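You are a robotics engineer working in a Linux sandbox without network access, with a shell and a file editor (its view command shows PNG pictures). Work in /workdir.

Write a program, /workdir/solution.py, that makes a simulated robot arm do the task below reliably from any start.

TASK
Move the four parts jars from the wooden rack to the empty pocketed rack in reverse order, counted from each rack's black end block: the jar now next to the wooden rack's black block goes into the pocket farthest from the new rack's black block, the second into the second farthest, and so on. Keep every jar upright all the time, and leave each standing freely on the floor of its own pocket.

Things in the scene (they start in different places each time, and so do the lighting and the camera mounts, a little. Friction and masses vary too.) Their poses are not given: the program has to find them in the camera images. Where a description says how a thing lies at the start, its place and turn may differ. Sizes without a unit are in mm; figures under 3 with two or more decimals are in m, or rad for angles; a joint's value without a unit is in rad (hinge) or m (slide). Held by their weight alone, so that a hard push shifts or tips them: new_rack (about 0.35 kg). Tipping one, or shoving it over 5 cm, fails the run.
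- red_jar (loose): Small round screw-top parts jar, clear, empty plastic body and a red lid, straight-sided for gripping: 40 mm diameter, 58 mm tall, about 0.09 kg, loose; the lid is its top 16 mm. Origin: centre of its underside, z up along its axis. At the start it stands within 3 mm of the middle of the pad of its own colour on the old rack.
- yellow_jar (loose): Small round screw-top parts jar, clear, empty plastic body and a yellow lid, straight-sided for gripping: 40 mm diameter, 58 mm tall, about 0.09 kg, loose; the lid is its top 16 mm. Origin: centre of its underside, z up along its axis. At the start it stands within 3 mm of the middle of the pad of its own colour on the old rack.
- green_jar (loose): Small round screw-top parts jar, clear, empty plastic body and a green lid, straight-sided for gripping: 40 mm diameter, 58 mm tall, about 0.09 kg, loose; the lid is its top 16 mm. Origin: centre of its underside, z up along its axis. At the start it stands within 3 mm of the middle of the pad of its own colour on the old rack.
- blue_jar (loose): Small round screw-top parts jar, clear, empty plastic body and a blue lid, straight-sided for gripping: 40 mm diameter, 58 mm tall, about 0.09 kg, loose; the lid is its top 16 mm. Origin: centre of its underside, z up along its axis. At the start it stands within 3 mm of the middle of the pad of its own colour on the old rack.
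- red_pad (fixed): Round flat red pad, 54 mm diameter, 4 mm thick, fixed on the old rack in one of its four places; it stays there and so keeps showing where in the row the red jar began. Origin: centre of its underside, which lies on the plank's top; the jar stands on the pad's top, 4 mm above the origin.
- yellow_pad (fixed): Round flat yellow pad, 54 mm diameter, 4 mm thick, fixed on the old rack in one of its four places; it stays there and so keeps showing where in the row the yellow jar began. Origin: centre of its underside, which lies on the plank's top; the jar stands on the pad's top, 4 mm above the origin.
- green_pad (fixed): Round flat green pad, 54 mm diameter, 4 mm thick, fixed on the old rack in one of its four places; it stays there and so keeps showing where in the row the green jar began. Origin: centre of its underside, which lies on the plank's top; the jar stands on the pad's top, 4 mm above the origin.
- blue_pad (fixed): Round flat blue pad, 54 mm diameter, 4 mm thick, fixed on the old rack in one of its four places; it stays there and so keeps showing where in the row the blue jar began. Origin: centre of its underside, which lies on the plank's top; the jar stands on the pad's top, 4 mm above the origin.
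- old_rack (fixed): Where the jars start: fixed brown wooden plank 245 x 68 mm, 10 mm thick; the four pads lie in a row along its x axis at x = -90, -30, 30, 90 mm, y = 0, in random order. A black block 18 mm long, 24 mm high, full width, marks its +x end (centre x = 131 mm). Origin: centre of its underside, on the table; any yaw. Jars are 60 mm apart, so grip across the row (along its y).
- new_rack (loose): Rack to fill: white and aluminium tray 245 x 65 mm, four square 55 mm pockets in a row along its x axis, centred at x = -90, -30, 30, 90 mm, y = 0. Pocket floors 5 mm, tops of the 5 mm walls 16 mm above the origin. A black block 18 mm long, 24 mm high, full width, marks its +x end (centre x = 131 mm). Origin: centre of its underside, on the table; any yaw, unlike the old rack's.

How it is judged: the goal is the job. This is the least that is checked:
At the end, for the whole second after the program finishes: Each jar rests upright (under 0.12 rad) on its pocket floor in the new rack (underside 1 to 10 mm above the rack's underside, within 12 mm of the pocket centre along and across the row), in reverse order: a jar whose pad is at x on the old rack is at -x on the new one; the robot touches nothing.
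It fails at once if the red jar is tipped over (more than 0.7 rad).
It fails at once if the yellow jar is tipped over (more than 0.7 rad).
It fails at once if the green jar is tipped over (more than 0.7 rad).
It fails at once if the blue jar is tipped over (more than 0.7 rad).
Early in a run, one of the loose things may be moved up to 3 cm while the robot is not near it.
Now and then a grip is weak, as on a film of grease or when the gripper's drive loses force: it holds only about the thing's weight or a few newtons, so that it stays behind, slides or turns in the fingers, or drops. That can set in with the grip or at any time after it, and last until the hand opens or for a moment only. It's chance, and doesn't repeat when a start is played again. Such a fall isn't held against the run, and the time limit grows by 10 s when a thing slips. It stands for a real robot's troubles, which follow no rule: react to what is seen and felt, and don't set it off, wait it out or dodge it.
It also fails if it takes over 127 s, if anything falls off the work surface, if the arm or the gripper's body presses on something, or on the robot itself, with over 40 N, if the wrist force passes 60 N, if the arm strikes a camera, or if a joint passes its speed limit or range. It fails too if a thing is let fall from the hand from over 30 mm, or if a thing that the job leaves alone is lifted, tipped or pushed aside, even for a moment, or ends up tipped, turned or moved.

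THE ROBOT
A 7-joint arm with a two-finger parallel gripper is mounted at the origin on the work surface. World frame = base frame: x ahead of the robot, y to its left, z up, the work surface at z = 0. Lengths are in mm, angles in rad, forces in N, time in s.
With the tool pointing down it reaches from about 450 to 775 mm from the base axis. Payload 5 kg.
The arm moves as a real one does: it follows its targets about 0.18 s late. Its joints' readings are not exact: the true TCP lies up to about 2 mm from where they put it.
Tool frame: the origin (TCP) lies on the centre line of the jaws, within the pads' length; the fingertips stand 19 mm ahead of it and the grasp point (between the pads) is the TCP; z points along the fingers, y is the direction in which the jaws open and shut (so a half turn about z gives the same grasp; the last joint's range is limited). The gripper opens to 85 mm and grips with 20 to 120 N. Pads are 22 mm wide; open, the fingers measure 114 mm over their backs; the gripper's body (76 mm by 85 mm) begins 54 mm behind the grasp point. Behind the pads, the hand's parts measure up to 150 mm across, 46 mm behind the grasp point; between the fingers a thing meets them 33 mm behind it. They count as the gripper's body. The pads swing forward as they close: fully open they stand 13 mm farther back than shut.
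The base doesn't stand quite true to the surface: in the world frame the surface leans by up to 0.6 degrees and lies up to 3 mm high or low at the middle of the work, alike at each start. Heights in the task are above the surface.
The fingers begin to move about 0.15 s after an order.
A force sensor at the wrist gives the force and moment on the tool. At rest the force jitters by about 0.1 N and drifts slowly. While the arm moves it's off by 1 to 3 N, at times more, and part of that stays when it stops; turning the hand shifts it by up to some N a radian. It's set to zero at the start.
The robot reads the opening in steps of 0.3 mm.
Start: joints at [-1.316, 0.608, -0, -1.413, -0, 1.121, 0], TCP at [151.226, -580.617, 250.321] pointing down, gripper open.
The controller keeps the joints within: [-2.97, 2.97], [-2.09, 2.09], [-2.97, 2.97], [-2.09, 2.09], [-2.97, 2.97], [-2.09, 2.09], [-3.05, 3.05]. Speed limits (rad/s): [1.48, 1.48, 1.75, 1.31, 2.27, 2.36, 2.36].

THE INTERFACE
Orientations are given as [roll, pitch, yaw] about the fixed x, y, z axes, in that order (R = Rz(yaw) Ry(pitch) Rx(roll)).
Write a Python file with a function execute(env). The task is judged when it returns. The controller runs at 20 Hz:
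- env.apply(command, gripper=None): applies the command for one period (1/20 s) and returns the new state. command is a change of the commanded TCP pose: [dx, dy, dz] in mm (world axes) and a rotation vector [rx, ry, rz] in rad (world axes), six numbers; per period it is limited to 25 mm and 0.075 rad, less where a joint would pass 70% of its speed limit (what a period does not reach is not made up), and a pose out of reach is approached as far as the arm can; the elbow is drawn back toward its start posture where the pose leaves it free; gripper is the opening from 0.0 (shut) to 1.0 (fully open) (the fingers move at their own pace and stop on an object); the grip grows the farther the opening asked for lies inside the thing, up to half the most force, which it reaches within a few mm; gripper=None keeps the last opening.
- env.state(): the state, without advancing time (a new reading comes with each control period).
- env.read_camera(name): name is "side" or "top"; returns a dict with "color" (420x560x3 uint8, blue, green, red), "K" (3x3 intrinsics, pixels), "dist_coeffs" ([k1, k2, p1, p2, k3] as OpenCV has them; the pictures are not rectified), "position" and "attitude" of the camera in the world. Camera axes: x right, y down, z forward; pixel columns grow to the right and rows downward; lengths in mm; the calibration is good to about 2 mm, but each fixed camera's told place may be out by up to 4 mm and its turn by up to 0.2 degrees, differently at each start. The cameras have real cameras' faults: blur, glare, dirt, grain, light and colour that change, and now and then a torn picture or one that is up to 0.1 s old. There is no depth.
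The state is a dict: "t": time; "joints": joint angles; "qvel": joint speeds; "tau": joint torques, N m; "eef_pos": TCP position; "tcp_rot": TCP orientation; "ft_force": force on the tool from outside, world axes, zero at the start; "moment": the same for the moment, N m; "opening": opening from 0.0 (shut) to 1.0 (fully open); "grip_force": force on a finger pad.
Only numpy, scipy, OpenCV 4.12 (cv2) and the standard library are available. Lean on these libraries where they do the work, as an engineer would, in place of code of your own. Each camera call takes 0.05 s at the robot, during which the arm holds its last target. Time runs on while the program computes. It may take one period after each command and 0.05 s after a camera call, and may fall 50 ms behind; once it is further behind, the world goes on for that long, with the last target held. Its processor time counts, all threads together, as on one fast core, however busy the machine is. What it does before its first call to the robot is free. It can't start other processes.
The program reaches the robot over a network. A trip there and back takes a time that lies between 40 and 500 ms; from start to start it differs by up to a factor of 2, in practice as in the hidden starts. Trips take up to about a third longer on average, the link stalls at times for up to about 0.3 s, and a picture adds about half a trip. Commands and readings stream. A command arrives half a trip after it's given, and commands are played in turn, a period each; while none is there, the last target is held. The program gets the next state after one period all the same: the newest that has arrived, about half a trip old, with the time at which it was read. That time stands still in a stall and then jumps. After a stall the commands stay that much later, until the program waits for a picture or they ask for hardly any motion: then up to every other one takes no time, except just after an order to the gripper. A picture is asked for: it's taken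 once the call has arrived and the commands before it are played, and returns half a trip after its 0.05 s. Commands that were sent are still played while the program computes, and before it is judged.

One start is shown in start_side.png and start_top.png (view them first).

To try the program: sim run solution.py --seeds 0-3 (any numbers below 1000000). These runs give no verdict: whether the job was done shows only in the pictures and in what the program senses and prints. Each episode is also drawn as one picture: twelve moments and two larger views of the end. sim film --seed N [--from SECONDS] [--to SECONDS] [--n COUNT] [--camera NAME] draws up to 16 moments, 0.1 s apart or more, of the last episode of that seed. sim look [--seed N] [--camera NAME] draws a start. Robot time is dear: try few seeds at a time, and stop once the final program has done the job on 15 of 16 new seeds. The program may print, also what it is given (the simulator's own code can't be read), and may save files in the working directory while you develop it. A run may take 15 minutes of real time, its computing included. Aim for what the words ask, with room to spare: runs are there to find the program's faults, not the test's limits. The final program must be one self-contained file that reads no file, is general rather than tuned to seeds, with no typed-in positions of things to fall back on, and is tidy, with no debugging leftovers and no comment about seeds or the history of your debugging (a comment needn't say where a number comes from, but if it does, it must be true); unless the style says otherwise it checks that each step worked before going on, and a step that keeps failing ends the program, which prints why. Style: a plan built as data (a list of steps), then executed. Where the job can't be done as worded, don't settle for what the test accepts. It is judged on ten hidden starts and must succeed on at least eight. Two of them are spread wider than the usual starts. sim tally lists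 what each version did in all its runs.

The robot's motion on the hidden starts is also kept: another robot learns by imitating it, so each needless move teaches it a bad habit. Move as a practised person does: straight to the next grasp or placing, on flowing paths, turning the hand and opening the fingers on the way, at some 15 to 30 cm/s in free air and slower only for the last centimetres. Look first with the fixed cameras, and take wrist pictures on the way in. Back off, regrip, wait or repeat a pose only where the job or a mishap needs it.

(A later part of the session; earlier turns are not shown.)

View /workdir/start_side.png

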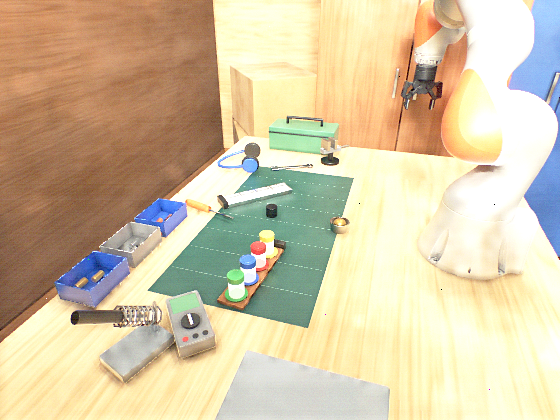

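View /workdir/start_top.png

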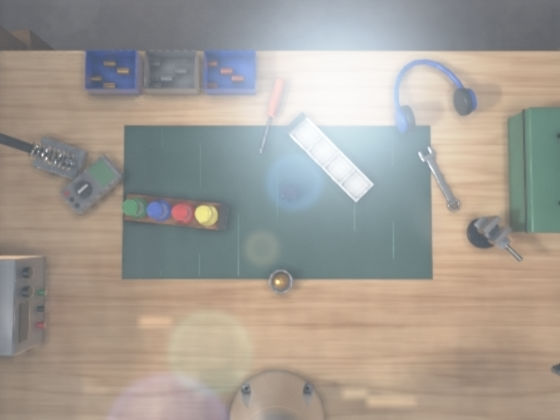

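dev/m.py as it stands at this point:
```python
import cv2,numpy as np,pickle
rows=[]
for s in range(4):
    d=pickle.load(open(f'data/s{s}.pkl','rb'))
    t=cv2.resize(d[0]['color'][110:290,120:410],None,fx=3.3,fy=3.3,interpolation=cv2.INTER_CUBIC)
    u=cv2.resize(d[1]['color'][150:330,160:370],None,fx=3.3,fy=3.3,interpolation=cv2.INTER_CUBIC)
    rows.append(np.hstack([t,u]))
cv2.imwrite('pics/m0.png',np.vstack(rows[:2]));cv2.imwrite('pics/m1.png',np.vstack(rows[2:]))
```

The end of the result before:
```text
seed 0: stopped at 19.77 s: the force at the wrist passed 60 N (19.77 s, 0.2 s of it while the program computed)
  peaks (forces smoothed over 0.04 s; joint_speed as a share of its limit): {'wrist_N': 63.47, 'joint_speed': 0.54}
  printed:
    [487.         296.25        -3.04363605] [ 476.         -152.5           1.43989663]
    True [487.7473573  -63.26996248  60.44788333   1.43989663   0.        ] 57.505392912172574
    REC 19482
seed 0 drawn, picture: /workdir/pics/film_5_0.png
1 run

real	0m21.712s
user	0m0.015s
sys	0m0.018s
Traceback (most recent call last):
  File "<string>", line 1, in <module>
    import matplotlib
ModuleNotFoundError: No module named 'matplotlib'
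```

```bash
cd /workdir; cat > dev/dump.py <<'E'
import pickle,sys,numpy as np
np.set_printoptions(precision=1,suppress=True,linewidth=220,sign=' ',floatmode='fixed')
L,P=pickle.load(open(f'data/r_{sys.argv[1]}.pkl','rb')); a,b=map(float,sys.argv[2:4]); k=int(sys.argv[4]) if len(sys.argv)>4 else 1
for i,s in enumerate(L):
    if a<=s['t']<=b:
        for j,p in enumerate(P):
            if p['i']==i: print('   pic',j,p['name'],round(p['state']['t'],2),p['state']['eef_pos'])
        if i%k==0: print(f"{s['t']:.2f}",s['cmd'],s['eef_pos']-s['cmd'],'F',s['ft_force'],'M',(s['moment']*1000).round().astype(int),f"{s['g']*85:.1f} {s['opening']*85:.1f} {s['grip_force']:.1f}")
E
python3 dev/dump.py 19482 3.6 12.5; python3 dev/dump.py 19482 19 20
```

View /workdir/pics/film_5_0.png

```text
3.62 [ 519.6  175.1  249.3] [-24.3 -56.8   1.3] F [-1.8 -0.9 -1.6] M [-27  48  12] 68.0 68.0 0.0
3.67 [ 525.2  187.7  248.2] [-24.2 -56.7   2.4] F [-2.0 -0.5 -0.4] M [-6 57 12] 68.0 68.0 0.0
3.72 [ 530.8  200.3  246.5] [-24.0 -56.7   3.9] F [-1.9 -1.0 -0.2] M [-23  46   1] 68.0 68.0 0.0
3.77 [ 536.3  212.7  244.2] [-23.9 -56.5   5.8] F [-0.9 -1.3  0.7] M [-28  43   7] 68.0 68.0 0.0
3.82 [ 541.7  225.1  241.2] [-23.7 -56.2   8.1] F [ 0.6 -0.5  0.1] M [-28  36   0] 68.0 68.0 0.0
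3.87 [ 547.1  237.2  237.3] [-23.4 -55.8  10.9] F [-0.3  0.1 -0.4] M [-9 50 10] 68.0 68.0 0.0
3.92 [ 552.3  249.1  232.5] [-23.1 -55.1  14.2] F [-0.8 -0.1 -0.9] M [-5 49 22] 68.0 68.0 0.0
3.97 [ 557.2  260.4  226.4] [-22.5 -54.0  18.1] F [-1.6 -0.5 -0.3] M [-9 47  9] 68.0 68.0 0.0
4.02 [ 561.9  271.1  219.0] [-21.7 -52.4  22.6] F [-1.8  1.2  1.4] M [ 13  43   9] 68.0 68.0 0.0
4.07 [ 566.1  280.8  210.1] [-20.6 -49.9  27.8] F [-1.1 -1.1  2.4] M [-7 44 15] 68.0 68.0 0.0
4.12 [ 569.7  289.1  199.7] [-18.2 -44.5  32.5] F [-1.0 -2.0  0.4] M [-2 30  4] 68.0 68.0 0.0
4.17 [ 572.5  295.6  188.3] [-17.0 -41.6  39.1] F [-1.3 -1.9  0.9] M [ 11  36  21] 68.0 68.0 0.0
4.22 [ 574.6  300.5  175.6] [-14.5 -35.8  44.7] F [-0.5 -1.1  2.1] M [ 22  19   9] 68.0 68.0 0.0
4.27 [ 575.9  303.5  162.1] [-11.7 -29.3  49.7] F [-0.6 -0.6  1.5] M [ 35  27  18] 68.0 68.0 0.0
4.32 [ 576.5  304.9  148.4] [ -8.8 -22.3  53.8] F [-0.8  0.8  1.1] M [ 51  33  15] 68.0 68.0 0.0
4.37 [ 576.6  305.1  134.5] [ -6.0 -15.5  56.8] F [-2.0  1.1  0.1] M [ 43  31  17] 68.0 68.0 0.0
4.42 [ 576.6  305.1  121.8] [ -3.7 -10.1  57.6] F [-2.1  1.4  0.8] M [ 55  13  14] 68.0 68.0 0.0
4.47 [ 576.6  305.1  111.3] [-2.2 -6.2 55.4] F [-0.9  1.9 -0.8] M [ 40  17  12] 68.0 68.0 0.0
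4.52 [ 576.6  305.1  103.1] [-1.2 -3.7 50.7] F [-0.7  0.4 -1.0] M [ 30  31  20] 68.0 68.0 0.0
4.58 [ 576.6  305.1   97.0] [-0.5 -1.9 42.1] F [-1.0  0.3 -1.8] M [  4  39  21] 68.0 68.0 0.0
   pic 2 side 4.69 [ 576.4  304.5  114.8]
4.73 [ 576.6  305.1   91.0] [-0.1 -0.3 18.1] F [-0.8 -0.9 -1.6] M [-11  43  11] 68.0 68.0 0.0
4.78 [ 576.6  305.1   83.7] [-0.2 -0.2 20.7] F [-1.9 -1.0 -1.2] M [-18  61  11] 68.0 68.0 0.0
4.83 [ 576.6  305.1   76.3] [-0.1 -0.1 24.3] F [-1.2 -0.6  0.2] M [-14  42   5] 68.0 68.0 0.0
4.88 [ 576.6  305.1   68.9] [  0.1   0.0  27.3] F [-0.9 -1.0  1.2] M [-9 48 11] 68.0 68.0 0.0
4.93 [ 576.6  305.1   61.8] [  0.1   0.1  29.2] F [-0.6  0.5  0.8] M [-9 49  8] 68.0 68.0 0.0
4.98 [ 576.6  305.1   56.3] [  0.1   0.1  28.6] F [-0.3 -0.9  1.1] M [-34  44   9] 68.0 68.0 0.0
5.03 [ 576.6  305.1   53.1] [  0.1   0.1  25.3] F [-0.7 -0.9 -0.3] M [-9 32  4] 68.0 68.0 0.0
5.08 [ 576.6  305.1   52.0] [  0.1   0.1  19.9] F [-1.4 -0.5 -1.5] M [-11  49  18] 68.0 68.0 0.0
5.13 [ 576.6  305.1   52.0] [  0.0   0.1  14.0] F [-2.4 -0.9 -2.2] M [-25  43  15] 38.5 68.0 0.0
5.18 [ 576.6  305.1   52.0] [-0.1  0.0  9.2] F [-1.7 -1.9 -1.6] M [-27  62   9] 38.5 68.0 0.0
5.23 [ 576.6  305.1   52.0] [-0.1  0.0  5.7] F [-0.9 -1.1 -1.1] M [-18  43  13] 38.5 68.0 0.0
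5.28 [ 576.6  305.1   52.0] [-0.1 -0.0  3.5] F [-1.0 -0.9 -1.1] M [-22  50   9] 38.5 68.0 0.0
5.34 [ 576.6  305.1   52.0] [-0.1 -0.0  1.9] F [-1.4 -0.3 -0.7] M [-14  53  17] 38.5 61.0 0.0
5.38 [ 576.6  305.1   52.0] [-0.1 -0.0  1.3] F [-1.3 -0.1 -0.3] M [-2 43  8] 38.5 54.9 0.0
5.43 [ 576.6  305.1   52.0] [-0.1  0.0  0.7] F [-1.3 -0.6 -0.4] M [-28  46  15] 38.5 47.7 0.0
5.48 [ 576.6  305.1   52.0] [-0.0 -0.0  0.4] F [-1.5 -1.9  0.3] M [-193   59   14] 38.5 40.2 0.3
5.53 [ 576.6  305.1   52.0] [ 0.1  0.0  0.5] F [-2.6 -1.7  8.8] M [-147  423   28] 38.5 39.1 31.4
5.58 [ 576.6  305.1   52.0] [ 0.1  0.1  0.5] F [-3.8 -2.4 11.7] M [-265  612   33] 38.5 39.1 31.5
5.63 [ 576.6  305.1   52.0] [ 0.1  0.1  0.5] F [-4.2 -2.6 12.8] M [-308  694   27] 38.5 39.1 31.6
5.68 [ 576.6  305.1   52.0] [ 0.1  0.1  0.5] F [-3.6 -2.4 12.8] M [-255  604   28] 38.5 39.1 31.6
5.73 [ 576.6  305.1   52.0] [ 0.2  0.1  0.5] F [-3.6 -2.5 13.2] M [-267  610   28] 38.5 39.1 31.6
5.78 [ 576.6  305.1   52.0] [ 0.2  0.1  0.5] F [-3.8 -2.6 13.1] M [-279  622   22] 38.5 39.1 31.6
5.83 [ 576.6  305.1   52.0] [ 0.2  0.1  0.4] F [-3.8 -2.5 13.1] M [-284  629   29] 38.5 39.1 31.6
5.88 [ 576.6  305.1   52.0] [ 0.2  0.1  0.4] F [-3.8 -2.6 13.2] M [-283  632   25] 38.5 39.1 31.6
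5.93 [ 576.6  305.1   52.0] [ 0.2  0.1  0.4] F [-3.8 -2.4 13.1] M [-300  630   22] 38.5 39.1 31.6
5.98 [ 576.6  305.1   52.0] [ 0.2  0.1  0.4] F [-3.9 -2.7 13.2] M [-306  635   26] 38.5 39.1 31.6
6.03 [ 576.6  305.1   52.0] [ 0.2  0.1  0.4] F [-3.7 -2.6 13.1] M [-307  628   26] 38.5 39.1 31.6
6.08 [ 576.6  305.1   52.0] [ 0.2  0.1  0.4] F [-3.7 -2.6 13.1] M [-312  630   26] 38.5 39.1 31.6
6.13 [ 576.6  305.1   52.0] [ 0.2  0.1  0.4] F [-3.8 -2.7 13.1] M [-323  620   27] 38.5 39.1 31.6
6.18 [ 576.6  305.1   52.0] [ 0.2  0.1  0.4] F [-3.8 -2.7 13.1] M [-315  620   30] 38.5 39.1 31.6
6.23 [ 576.6  305.1   52.0] [ 0.2  0.1  0.4] F [-3.7 -2.7 13.1] M [-329  616   24] 38.5 39.1 31.6
6.28 [ 576.6  305.1   52.0] [ 0.2  0.1  0.4] F [-3.9 -2.7 12.8] M [-323  604   20] 38.5 39.1 31.6
   pic 3 top 6.41 [ 576.7  305.1   52.4]
   pic 4 side 6.53 [ 576.7  305.1   52.4]
6.58 [ 576.6  305.1   53.1] [ 0.2  0.0 -0.7] F [-3.6 -2.8 12.7] M [-346  586   29] 38.5 39.1 31.6
6.62 [ 576.6  305.1   56.4] [ 0.2  0.1 -4.0] F [-3.6 -2.6 12.1] M [-318  562   23] 38.5 39.1 31.6
6.67 [ 576.6  305.1   62.0] [ 0.1  0.0 -9.4] F [-1.7 -1.1  3.0] M [-65 180  20] 38.5 39.1 31.4
6.72 [ 576.6  305.1   69.7] [ -0.0  -0.0 -16.7] F [-0.9 -0.6 -2.2] M [-20  45  12] 38.5 39.1 31.7
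6.78 [ 576.6  305.1   79.7] [ -0.1  -0.1 -24.9] F [-1.7 -0.8 -2.8] M [-14  57  21] 38.5 39.1 31.7
6.83 [ 576.6  305.0   91.1] [ -0.2  -0.1 -33.0] F [-0.6 -0.7 -2.8] M [-18  41  13] 38.5 39.1 31.7
6.88 [ 576.3  303.8  101.1] [  0.1   1.1 -37.8] F [-0.9 -0.6 -1.9] M [-7 48 19] 38.5 39.1 31.7
6.92 [ 575.5  300.8  109.4] [  0.9   4.1 -39.1] F [-2.3 -0.0 -1.6] M [-15  44   8] 38.5 39.1 31.7
6.97 [ 574.4  296.0  116.6] [  2.1   8.8 -37.9] F [-1.1  0.1 -1.0] M [ 27  40  14] 38.5 39.1 31.7
7.03 [ 572.7  289.2  122.6] [  3.7  14.9 -35.1] F [-1.0 -0.4 -1.0] M [ 29  38  12] 38.5 39.1 31.7
7.08 [ 570.5  280.0  127.7] [  5.5  22.5 -31.6] F [-0.9  0.7  0.3] M [ 58  15  10] 38.5 39.1 31.7
7.12 [ 567.7  268.1  131.6] [  7.7  31.3 -27.3] F [-1.6  1.5  0.9] M [ 80  20   9] 38.5 39.1 31.7
7.17 [ 564.5  255.1  133.9] [  9.8  39.7 -22.3] F [-1.5  1.9  0.2] M [ 89  22  11] 38.5 39.1 31.7
7.22 [ 561.4  242.0  134.9] [ 11.4  46.3 -16.9] F [-0.7  1.5 -0.4] M [ 80  20   4] 38.5 39.1 31.7
7.28 [ 558.2  228.8  135.0] [ 12.7  51.0 -11.7] F [-1.2  0.2 -1.0] M [ 59  22   4] 38.5 39.1 31.7
7.33 [ 555.0  215.6  135.0] [13.1 52.1 -7.1] F [-0.4 -0.1 -0.2] M [ 42  40  16] 38.5 39.1 31.7
7.38 [ 551.8  202.4  135.0] [14.2 55.7 -4.8] F [-0.4  0.3 -0.3] M [ 15  30  10] 38.5 39.1 31.7
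7.42 [ 548.6  189.2  135.0] [14.5 56.8 -2.9] F [-2.3  0.9 -0.1] M [  5  39  14] 38.5 39.1 31.7
7.47 [ 545.4  176.0  135.0] [14.8 57.4 -1.7] F [-1.9  0.5 -0.4] M [-8 33  8] 38.5 39.1 31.6
7.53 [ 542.3  162.8  135.0] [14.9 57.8 -1.0] F [-1.0  0.3 -1.0] M [-22  36  10] 38.5 39.1 31.6
7.58 [ 539.1  149.7  135.0] [15.0 57.9 -0.6] F [-0.5 -0.1 -2.6] M [-22  41  13] 38.5 39.1 31.6
7.62 [ 536.0  136.7  135.0] [15.0 57.8 -0.4] F [-2.1 -0.6 -2.6] M [-23  40  14] 38.5 39.1 31.6
7.67 [ 532.9  123.8  135.0] [14.9 57.6 -0.2] F [-3.0 -0.9 -1.6] M [-34  56  14] 38.5 39.1 31.6
7.72 [ 529.8  111.0  135.0] [14.9 57.3 -0.1] F [-2.5  0.2 -2.2] M [-32  46  17] 38.5 39.1 31.6
7.78 [ 526.7   98.3  135.0] [14.8 56.9 -0.1] F [-1.8 -0.4 -1.1] M [-24  52  15] 38.5 39.1 31.6
7.83 [ 523.6   85.6  135.0] [14.7 56.6 -0.1] F [-0.9  0.3 -1.9] M [-30  52  19] 38.5 39.1 31.6
7.88 [ 520.6   73.0  135.0] [14.6 56.3 -0.0] F [-1.0  0.2 -0.0] M [-44  52  17] 38.5 39.1 31.6
7.92 [ 517.6   60.5  135.0] [14.5 55.9 -0.0] F [-1.8  0.8  0.4] M [-64  36  19] 38.5 39.1 31.6
7.97 [ 514.6   48.1  135.0] [14.4 55.6 -0.0] F [-2.2 -1.5 -1.4] M [-45  40  18] 38.5 39.1 31.6
8.03 [ 511.6   35.8  135.0] [14.3 55.3 -0.0] F [-1.5 -0.9 -2.7] M [-40  46  13] 38.5 39.1 31.6
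8.07 [ 508.7   23.5  135.0] [14.2 54.9 -0.0] F [-1.2  0.3 -1.6] M [-37  36   8] 38.5 39.1 31.6
8.12 [ 505.7   11.2  135.0] [14.1 54.7 -0.0] F [-2.4 -1.0 -0.3] M [-35  45  15] 38.5 39.1 31.6
8.18 [502.8  -0.9 134.9] [ 14.0  54.4   0.1] F [-2.5 -0.3 -0.9] M [-47  45  18] 38.5 39.1 31.6
8.22 [499.9 -13.1 133.9] [ 13.9  54.1   1.0] F [-1.9 -0.7  0.1] M [-48  56  17] 38.5 39.1 31.6
8.28 [496.9 -25.1 131.9] [ 13.9  53.9   3.0] F [-0.6 -1.4 -0.9] M [-45  42  19] 38.5 39.1 31.6
8.32 [494.1 -36.9 128.3] [ 13.7  53.4   6.5] F [-1.0 -4.0  0.4] M [-66  44  18] 38.5 39.1 31.6
8.38 [491.8 -46.4 123.3] [ 13.1  50.7  10.9] F [-2.0 -3.1 -0.4] M [-53  59  24] 38.5 39.1 31.6
8.43 [490.1 -53.5 117.4] [ 11.9  45.7  15.6] F [-1.2 -2.5  0.8] M [-72  36  18] 38.5 39.1 31.6
8.47 [488.9 -58.5 110.4] [ 10.3  39.1  20.3] F [-2.5 -3.0  0.7] M [-108   49   13] 38.5 39.1 31.6
8.53 [488.1 -61.8 102.2] [  8.5  31.7  25.2] F [-1.6 -1.4 -0.9] M [-133   51   25] 38.5 39.1 31.6
8.57 [487.8 -63.1  94.1] [  6.5  23.8  28.9] F [-1.0 -3.7 -1.6] M [-151   56   27] 38.5 39.1 31.6
8.62 [487.7 -63.3  88.0] [  4.6  16.4  29.5] F [-1.4 -5.0 -1.2] M [-150   70   17] 38.5 39.1 31.6
   pic 5 side 8.74 [489.5 -57.6 102.4]
8.79 [487.7 -63.3  82.8] [  1.0   3.4  14.5] F [-0.4 -2.4 -2.6] M [-99  48  21] 38.5 39.1 31.6
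8.84 [487.7 -63.3  76.3] [  0.6   2.1  17.4] F [-1.5 -2.0 -1.8] M [-76  49  18] 38.5 39.1 31.6
8.89 [487.7 -63.3  70.0] [  0.4   1.3  20.6] F [-1.4 -2.5 -0.5] M [-63  38  18] 38.5 39.1 31.6
8.94 [487.7 -63.3  65.3] [  0.3   0.8  21.7] F [-2.0 -2.5 -0.4] M [-67  52  20] 38.5 39.1 31.6
8.99 [487.7 -63.3  62.3] [  0.2   0.5  20.2] F [-1.1 -2.6  0.5] M [-60  33  19] 38.5 39.1 31.6
9.04 [487.7 -63.3  61.0] [  0.2   0.3  16.6] F [-1.3 -2.2 -0.6] M [-56  28  16] 38.5 39.1 31.6
9.09 [487.7 -63.3  60.5] [  0.1   0.2  12.4] F [-1.6 -2.4 -1.1] M [-55  30  14] 38.5 39.1 31.6
9.14 [487.7 -63.3  60.0] [ 0.1  0.1  9.0] F [-0.4 -1.7 -1.5] M [-55  26  19] 38.5 39.1 31.6
9.19 [487.7 -63.3  59.5] [-0.0  0.1  6.5] F [-0.7 -2.7 -1.5] M [-69  36  21] 38.5 39.1 31.6
9.24 [487.7 -63.3  59.0] [-0.1  0.1  4.8] F [-1.0 -1.6 -1.7] M [-56  32  14] 38.5 39.1 31.6
9.30 [487.7 -63.3  58.5] [-0.1  0.1  3.6] F [-0.8 -2.0 -1.5] M [-58  32  16] 38.5 39.1 31.6
9.34 [487.7 -63.3  58.0] [-0.1  0.0  3.1] F [-1.0 -2.1  2.8] M [-185   95   19] 38.5 39.1 31.9
9.39 [487.7 -63.3  57.5] [ 0.0 -0.1  2.9] F [-5.0 -4.6 21.9] M [-391  901   67] 38.5 39.1 33.6
9.44 [487.7 -63.3  60.4] [ 0.1 -0.2 -0.5] F [-7.7 -5.7 34.5] M [-451 1492  112] 38.5 39.1 34.7
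9.45 [487.7 -63.3  60.4] [ 0.1 -0.2 -0.6] F [-7.7 -5.9 34.3] M [-464 1629  125] 38.5 39.1 34.7
9.54 [487.7 -63.3  60.4] [ 0.6 -0.3 -0.9] F [-1.1 -5.5 26.0] M [-436   56   13] 38.5 39.1 34.2
9.59 [487.7 -63.3  60.4] [ 0.7 -0.2 -0.6] F [ 0.7 -4.4 17.8] M [-351 -327  -15] 38.5 39.1 33.3
9.64 [487.7 -63.3  60.4] [ 0.7 -0.2 -0.3] F [ 1.9 -4.5 12.9] M [-359 -582  -31] 38.5 39.1 32.9
9.69 [487.7 -63.3  60.4] [ 0.6 -0.2 -0.1] F [ 1.5 -3.6 10.2] M [-264 -553  -22] 38.5 39.1 32.8
9.74 [487.7 -63.3  60.4] [ 0.5 -0.1  0.0] F [ 1.1 -3.3  8.3] M [-195 -514  -16] 38.5 39.1 32.6
9.79 [487.7 -63.3  60.4] [ 0.5 -0.1  0.1] F [ 0.9 -2.9  6.9] M [-147 -442  -17] 38.5 39.1 32.5
9.84 [487.7 -63.3  60.4] [ 0.4 -0.1  0.1] F [ 1.0 -2.9  6.4] M [-109 -413  -10] 38.5 39.1 32.4
9.89 [487.7 -63.3  60.4] [ 0.4 -0.1  0.1] F [ 0.7 -2.9  5.7] M [-109 -391   -7] 38.5 39.1 32.4
9.94 [487.7 -63.3  60.4] [ 0.3 -0.0  0.1] F [ 0.8 -2.7  5.6] M [ -98 -361   -4] 38.5 39.1 32.3
10.00 [487.7 -63.3  60.4] [ 0.3 -0.0  0.1] F [ 0.6 -2.8  5.6] M [-101 -331   -2] 38.5 39.1 32.3
10.05 [487.7 -63.3  60.4] [ 0.3 -0.0  0.2] F [ 0.5 -2.9  5.3] M [-100 -338   -1] 38.5 39.1 32.3
10.09 [487.7 -63.3  60.4] [ 0.3 -0.0  0.2] F [ 0.5 -2.8  5.5] M [-107 -350  -13] 58.0 39.1 32.3
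10.14 [487.7 -63.3  60.4] [ 0.3 -0.0  0.2] F [ 0.5 -2.7  5.3] M [-105 -347   -2] 58.0 39.1 32.3
10.19 [487.7 -63.3  60.4] [ 0.3 -0.0  0.2] F [ 0.8 -2.6  5.4] M [ -93 -300    1] 58.0 39.1 32.2
10.24 [487.7 -63.3  60.4] [ 0.3 -0.0  0.2] F [ 0.5 -2.8  5.4] M [-105 -311   -3] 58.0 39.1 32.2
10.29 [487.7 -63.3  60.4] [ 0.3 -0.0  0.2] F [ 0.5 -3.0  5.1] M [-111 -314    0] 58.0 39.1 32.2
10.34 [487.7 -63.3  60.4] [ 0.1 -0.0  0.1] F [-1.2 -2.3  0.1] M [-79  43  25] 58.0 43.9 0.0
10.39 [487.7 -63.3  60.4] [ 0.0 -0.0  0.0] F [-1.0 -2.0 -0.1] M [-68  47  21] 58.0 51.1 0.0
10.44 [487.7 -63.3  60.4] [-0.0  0.0 -0.0] F [-1.0 -2.0  0.4] M [-66  36  22] 58.0 57.3 0.0
10.49 [487.7 -63.3  60.4] [-0.0 -0.0 -0.0] F [-1.1 -2.2  0.0] M [-74  35  26] 58.0 58.1 0.0
10.54 [487.7 -63.3  60.4] [-0.0  0.0 -0.0] F [-0.9 -2.0  0.2] M [-71  36  23] 58.0 58.1 0.0
10.59 [487.7 -63.3  60.4] [-0.0  0.0 -0.0] F [-0.8 -2.0  0.2] M [-67  37  22] 58.0 58.1 0.0
10.64 [487.7 -63.3  60.4] [-0.0  0.0 -0.0] F [-1.1 -2.2  0.0] M [-73  35  22] 58.0 58.1 0.0
10.69 [487.7 -63.3  60.4] [-0.0  0.0 -0.0] F [-1.0 -2.0  0.2] M [-72  39  21] 58.0 58.1 0.0
10.74 [487.7 -63.3  60.4] [-0.0  0.0 -0.0] F [-0.9 -2.2  0.1] M [-65  37  18] 58.0 58.1 0.0
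10.79 [487.7 -63.3  60.4] [-0.0  0.0 -0.0] F [-1.1 -2.1  0.1] M [-66  40  23] 58.0 58.1 0.0
10.84 [487.7 -63.3  60.4] [-0.0  0.0 -0.0] F [-0.9 -2.0  0.1] M [-66  39  20] 58.0 58.1 0.0
   pic 6 top 11.03 [487.7 -63.3  60.4]
   pic 7 side 11.14 [487.7 -63.3  60.4]
11.19 [487.7 -63.3  61.6] [-0.0  0.0 -1.1] F [-1.0 -2.0  0.2] M [-69  38  20] 68.0 58.1 0.0
11.24 [487.7 -63.3  64.9] [-0.0  0.0 -4.4] F [-0.9 -2.0 -0.2] M [-74  36  19] 68.0 58.1 0.0
11.29 [487.7 -63.3  70.4] [-0.0  0.0 -9.8] F [-1.3 -2.2 -0.6] M [-68  39  26] 68.0 58.1 0.0
11.34 [487.7 -63.3  78.1] [ -0.1   0.0 -16.7] F [-1.3 -1.6 -1.3] M [-63  46  22] 68.0 58.1 0.0
11.39 [487.7 -63.3  88.1] [ -0.1   0.0 -24.8] F [-1.0 -1.8 -1.4] M [-60  38  19] 68.0 63.7 0.0
11.44 [487.8 -62.6  98.5] [ -0.2  -0.6 -31.8] F [-1.0 -2.4 -3.0] M [-58  35  21] 68.0 67.7 0.0
11.49 [488.0 -60.0 107.2] [ -0.4  -3.4 -35.3] F [-1.3 -1.3 -3.3] M [-64  40  20] 68.0 68.0 0.0
11.55 [488.4 -55.6 114.6] [ -0.6  -7.6 -34.7] F [-1.3 -2.2 -1.5] M [-80  37  20] 68.0 68.0 0.0
11.59 [488.9 -49.2 121.0] [ -1.0 -13.5 -34.4] F [-1.6 -2.1 -0.0] M [-96  42  16] 68.0 68.0 0.0
11.64 [489.6 -40.5 126.4] [ -1.5 -20.8 -31.7] F [-1.0 -3.8  1.9] M [-123   40   24] 68.0 68.0 0.0
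11.69 [490.5 -29.3 130.6] [ -2.1 -29.4 -28.0] F [-1.3 -4.5  1.5] M [-136   33   17] 68.0 68.0 0.0
11.74 [491.4 -17.3 133.2] [ -2.6 -37.1 -23.4] F [-0.4 -5.6  0.7] M [-156   42   31] 68.0 68.0 0.0
11.79 [492.4  -5.4 134.5] [ -3.0 -43.0 -18.2] F [-1.8 -4.0  0.8] M [-148   37   19] 68.0 68.0 0.0
11.84 [ 493.4    6.5  135.0] [ -3.3 -47.0 -13.2] F [-1.7 -4.2  1.2] M [-136   38   22] 68.0 68.0 0.0
11.89 [ 494.3   18.5  135.0] [ -3.4 -49.5  -8.9] F [-0.7 -4.2 -0.2] M [-106   26   22] 68.0 68.0 0.0
11.94 [ 495.3   30.4  135.0] [ -3.5 -51.1  -5.8] F [ 0.4 -3.0  0.4] M [-94  40  24] 68.0 68.0 0.0
11.99 [ 496.2   42.4  135.0] [ -3.5 -52.1  -3.6] F [-0.8 -2.0  0.1] M [-75  32  16] 68.0 68.0 0.0
12.04 [ 497.2   54.5  135.0] [ -3.6 -52.7  -2.2] F [-1.6 -2.3 -0.4] M [-65  45  24] 68.0 68.0 0.0
12.09 [ 498.2   66.5  135.0] [ -3.6 -53.2  -1.4] F [-0.1 -1.6 -0.6] M [-68  40  17] 68.0 68.0 0.0
12.14 [ 499.1   78.7  135.0] [ -3.6 -53.5  -0.8] F [-0.2 -2.3 -0.7] M [-67  35  17] 68.0 68.0 0.0
12.20 [ 500.1   90.8  135.0] [ -3.5 -51.8  -0.5] F [-1.0 -2.8  1.6] M [-46  50  15] 68.0 68.0 0.0
12.24 [ 501.1  103.0  135.0] [ -3.6 -54.1  -0.3] F [-1.0 -0.6 -0.3] M [-46  52  17] 68.0 68.0 0.0
12.29 [ 502.1  115.3  135.0] [ -3.7 -54.3  -0.2] F [-1.0 -0.9 -0.8] M [-42  38  14] 68.0 68.0 0.0
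12.35 [ 503.1  127.6  135.0] [ -3.5 -52.6  -0.1] F [-0.4 -0.4 -0.7] M [-48  50  25] 68.0 68.0 0.0
12.39 [ 504.1  140.0  135.0] [ -3.7 -54.8  -0.1] F [-2.5 -0.3 -1.5] M [-53  49  17] 68.0 68.0 0.0
12.44 [ 505.1  152.4  135.0] [ -3.7 -55.1  -0.1] F [-2.9 -0.5  0.9] M [-39  41  13] 68.0 68.0 0.0
12.49 [ 506.1  165.0  135.0] [ -3.7 -55.4  -0.1] F [-2.4  0.7 -0.4] M [-47  39  13] 68.0 68.0 0.0
19.04 [ 479.9 -122.8   43.9] [-0.0 -0.1  3.3] F [-1.0 -3.4 -0.3] M [-319   50   19] 37.0 38.6 63.2
19.09 [ 479.9 -122.8   43.2] [-0.0 -0.1  3.3] F [-0.9 -3.4 -0.6] M [-307   53   23] 37.0 38.6 63.2
19.14 [ 479.9 -122.8   42.4] [-0.0 -0.1  3.3] F [-1.2 -3.1 -0.3] M [-299   66   20] 37.0 38.6 63.2
19.19 [ 479.9 -122.8   41.7] [-0.0 -0.1  3.3] F [-1.6 -2.6 -0.2] M [-286   75   19] 37.0 38.6 63.2
19.24 [ 479.9 -122.8   41.0] [-0.0 -0.1  3.3] F [-1.6 -2.5 -0.1] M [-289   70   14] 37.0 38.6 63.2
19.29 [ 479.9 -122.8   40.2] [-0.0 -0.1  3.3] F [-1.4 -2.9 -0.6] M [-290   69   13] 37.0 38.6 63.2
19.34 [ 479.9 -122.8   39.5] [-0.0 -0.1  3.3] F [-1.4 -3.1 -1.0] M [-304   82   22] 37.0 38.6 63.2
19.39 [ 479.9 -122.8   38.7] [-0.0 -0.1  3.3] F [-1.3 -3.0 -0.7] M [-302   72   22] 37.0 38.6 63.2
19.44 [ 479.9 -122.8   38.0] [-0.0 -0.1  3.3] F [-1.2 -2.8 -0.6] M [-302   56   21] 37.0 38.6 63.2
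19.50 [ 479.9 -122.8   37.3] [-0.0 -0.1  3.2] F [-0.9 -2.7 -0.2] M [-293   60   14] 37.0 38.6 63.2
19.54 [ 479.9 -122.8   36.5] [-0.0 -0.1  3.3] F [-0.7 -2.9 -0.0] M [-292   48   19] 37.0 38.6 63.2
19.59 [ 479.9 -122.8   35.8] [-0.0 -0.1  3.3] F [-1.4 -2.4  6.0] M [-271  192   15] 37.0 38.6 63.5
19.64 [ 479.9 -122.8   35.0] [ 0.1 -0.1  3.5] F [-4.7 -1.7 23.8] M [-117  923   17] 37.0 38.6 65.1
19.69 [ 479.9 -122.8   34.4] [ 0.1 -0.2  3.7] F [-8.8 -1.6 44.0] M [   80  1879    32] 37.0 38.6 67.1
```

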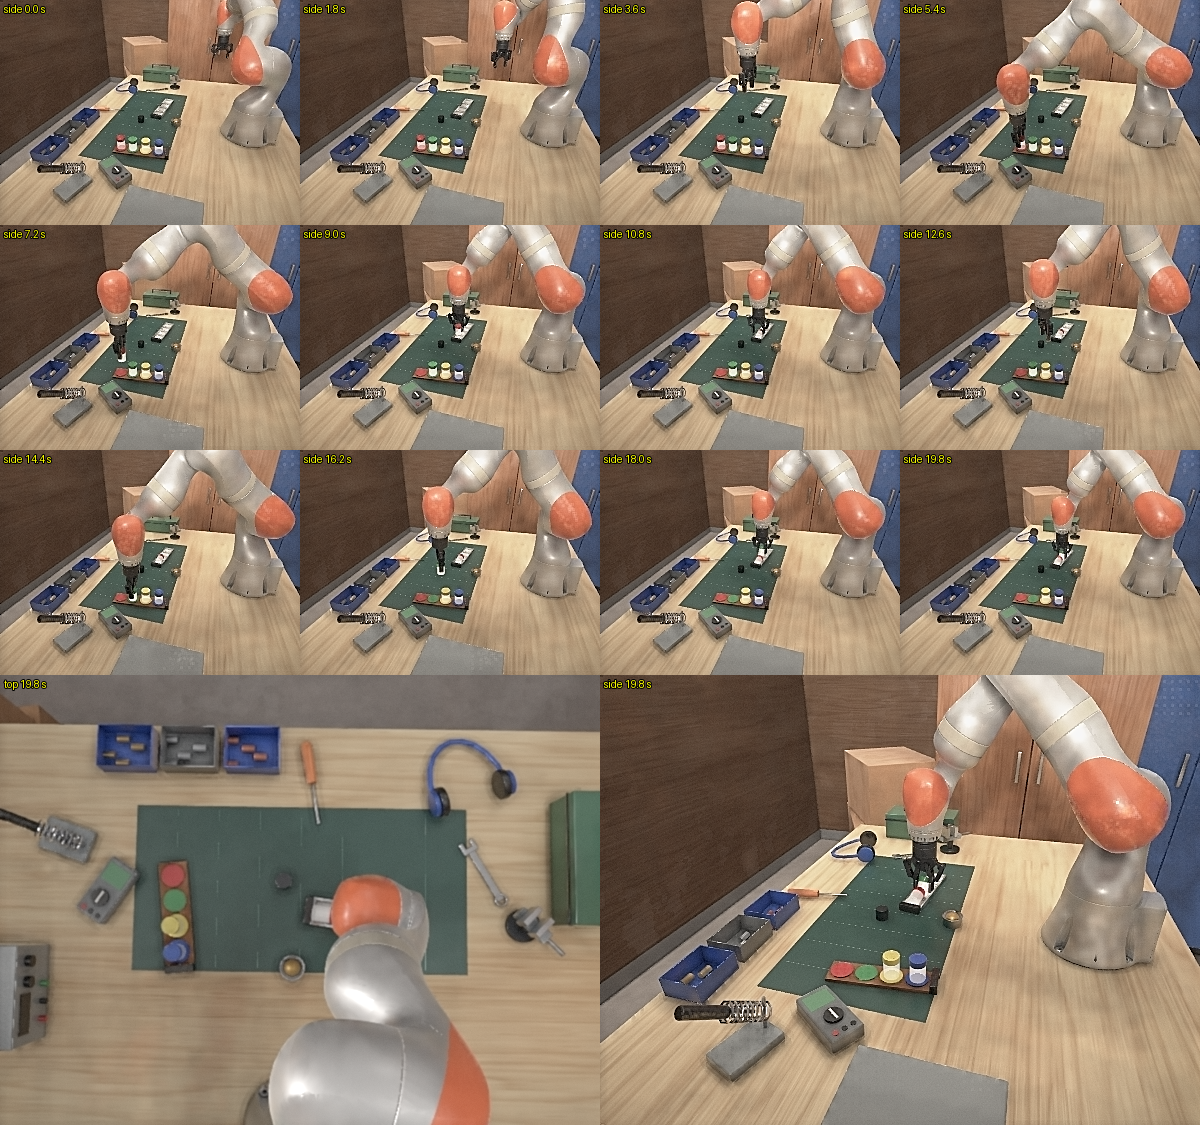

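```bash
cd /workdir; python3 dev/dump.py 19482 13.9 14.7; python3 dev/dump.py 19482 17.7 19 2
cat > dev/pics.py <<'E'
import pickle,sys,numpy as np,cv2
L,P=pickle.load(open(f'data/r_{sys.argv[1]}.pkl','rb')); T=[]
for j in map(int,sys.argv[2:]):
    p=P[j]; im=p['color'][130:320,170:370] if p['name']=='side' else cv2.resize(p['color'][30:372,100:460],(200*2,190*2))
    im=cv2.resize(im,(600,570),interpolation=cv2.INTER_CUBIC); cv2.putText(im,f"{j} t={p['state']['t']:.1f}",(5,20),0,.7,(255,0,255),2); T.append(im)
while len(T)%3: T.append(T[0]*0)
cv2.imwrite('pics/m0.png',np.vstack([np.hstack(T[i:i+3]) for i in range(0,len(T),3)]))
E
python3 dev/pics.py 19482 1 2 4 5 7 8 9 10 11
```

View /workdir/pics/m0.png

```text
13.92 [ 516.9  299.2   52.0] [-0.1 -0.1  3.2] F [-1.9 -1.0 -0.9] M [-23  45  16] 37.0 67.5 0.0
13.96 [ 516.9  299.2   52.0] [-0.1 -0.1  2.1] F [-2.6 -0.5  0.1] M [-10  58  12] 37.0 62.1 0.0
14.01 [ 516.9  299.2   52.0] [-0.0 -0.0  1.3] F [-1.5 -0.3 -0.0] M [-11  47  11] 37.0 54.9 0.0
14.06 [ 516.9  299.2   52.0] [-0.0 -0.0  0.8] F [-1.5  0.1 -0.1] M [-8 53 12] 37.0 47.7 0.0
14.11 [ 516.9  299.2   52.0] [-0.0 -0.0  0.5] F [-1.2 -0.1 -0.0] M [ 10  28   6] 37.0 39.9 0.0
14.16 [ 516.9  299.2   52.0] [ 0.2  0.1  0.6] F [-2.7 -1.3 13.4] M [-176  499   23] 37.0 38.8 58.7
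14.21 [ 516.9  299.2   52.0] [ 0.2  0.1  0.6] F [-4.6 -2.5 17.7] M [-324  734   23] 37.0 38.8 58.7
14.26 [ 516.9  299.2   52.0] [ 0.2  0.1  0.6] F [-5.1 -2.8 18.8] M [-374  824   23] 37.0 38.8 58.8
14.31 [ 516.9  299.2   52.0] [ 0.2  0.1  0.6] F [-5.3 -2.9 19.6] M [-406  884   28] 37.0 38.8 58.8
14.36 [ 516.9  299.2   52.0] [ 0.2  0.1  0.6] F [-5.6 -3.0 19.9] M [-418  915   21] 37.0 38.8 58.9
14.41 [ 516.9  299.2   52.0] [ 0.2  0.1  0.6] F [-5.7 -2.9 20.4] M [-432  929   20] 37.0 38.8 58.9
14.46 [ 516.9  299.2   52.0] [ 0.2  0.1  0.6] F [-5.6 -3.1 20.5] M [-432  939   22] 37.0 38.8 58.9
14.51 [ 516.9  299.2   52.0] [ 0.2  0.1  0.6] F [-5.7 -2.9 20.7] M [-439  952   20] 37.0 38.8 58.9
14.56 [ 516.9  299.2   52.0] [ 0.2  0.1  0.6] F [-5.7 -3.2 20.8] M [-437  957   26] 37.0 38.8 58.9
14.61 [ 516.9  299.2   52.0] [ 0.2  0.1  0.6] F [-5.8 -3.1 20.8] M [-439  955   23] 37.0 38.8 58.9
14.66 [ 516.9  299.2   52.0] [ 0.2  0.1  0.6] F [-5.9 -3.1 20.7] M [-440  967   22] 37.0 38.8 58.9
17.79 [ 479.9 -122.8   65.6] [  1.4   0.6  22.4] F [ 0.3 -3.9 45.7] M [ 333 -158   24] 37.0 38.6 64.5
17.89 [ 479.9 -122.8   61.0] [ 1.5 -0.7 18.0] F [ -0.1 -15.1  52.1] M [-2123   259    14] 37.0 38.6 66.8
17.99 [ 479.9 -122.8   59.5] [ 1.1 -0.8 10.7] F [ -3.2 -14.1  41.3] M [-1697   251    11] 37.0 38.6 67.1
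18.09 [ 479.9 -122.8   58.0] [ 0.1 -0.1  6.0] F [-1.8 -1.6 -1.3] M [-35  61  18] 37.0 38.6 63.2
18.19 [ 479.9 -122.8   56.5] [-0.0  0.0  4.2] F [-1.5 -2.5 -1.5] M [-64  40  23] 37.0 38.6 63.2
18.29 [ 479.9 -122.8   55.1] [-0.0  0.0  3.6] F [-0.4 -2.0 -1.0] M [-63  21  18] 37.0 38.6 63.2
18.39 [ 479.9 -122.8   53.6] [-0.0  0.0  3.4] F [-0.8 -2.0 -0.5] M [-73  32  21] 37.0 38.6 63.2
18.49 [ 479.9 -122.8   52.1] [-0.0  0.0  3.3] F [-0.7 -1.8 -0.6] M [-64  28  17] 37.0 38.6 63.2
18.59 [ 479.9 -122.8   50.6] [-0.0 -0.0  3.3] F [-1.2 -2.1 -0.1] M [-172   45   17] 37.0 38.6 63.2
18.69 [ 479.9 -122.8   49.1] [-0.0 -0.1  3.3] F [-1.3 -2.8 -0.4] M [-304   73   18] 37.0 38.6 63.2
18.79 [ 479.9 -122.8   47.6] [-0.0 -0.1  3.3] F [-0.9 -2.8 -0.1] M [-292   62   16] 37.0 38.6 63.2
18.90 [ 479.9 -122.8   46.2] [-0.0 -0.1  3.2] F [-0.6 -3.1 -0.5] M [-310   47   17] 37.0 38.6 63.2
18.99 [ 479.9 -122.8   44.7] [-0.0 -0.1  3.3] F [-1.0 -3.5 -0.6] M [-306   59   25] 37.0 38.6 63.2
```

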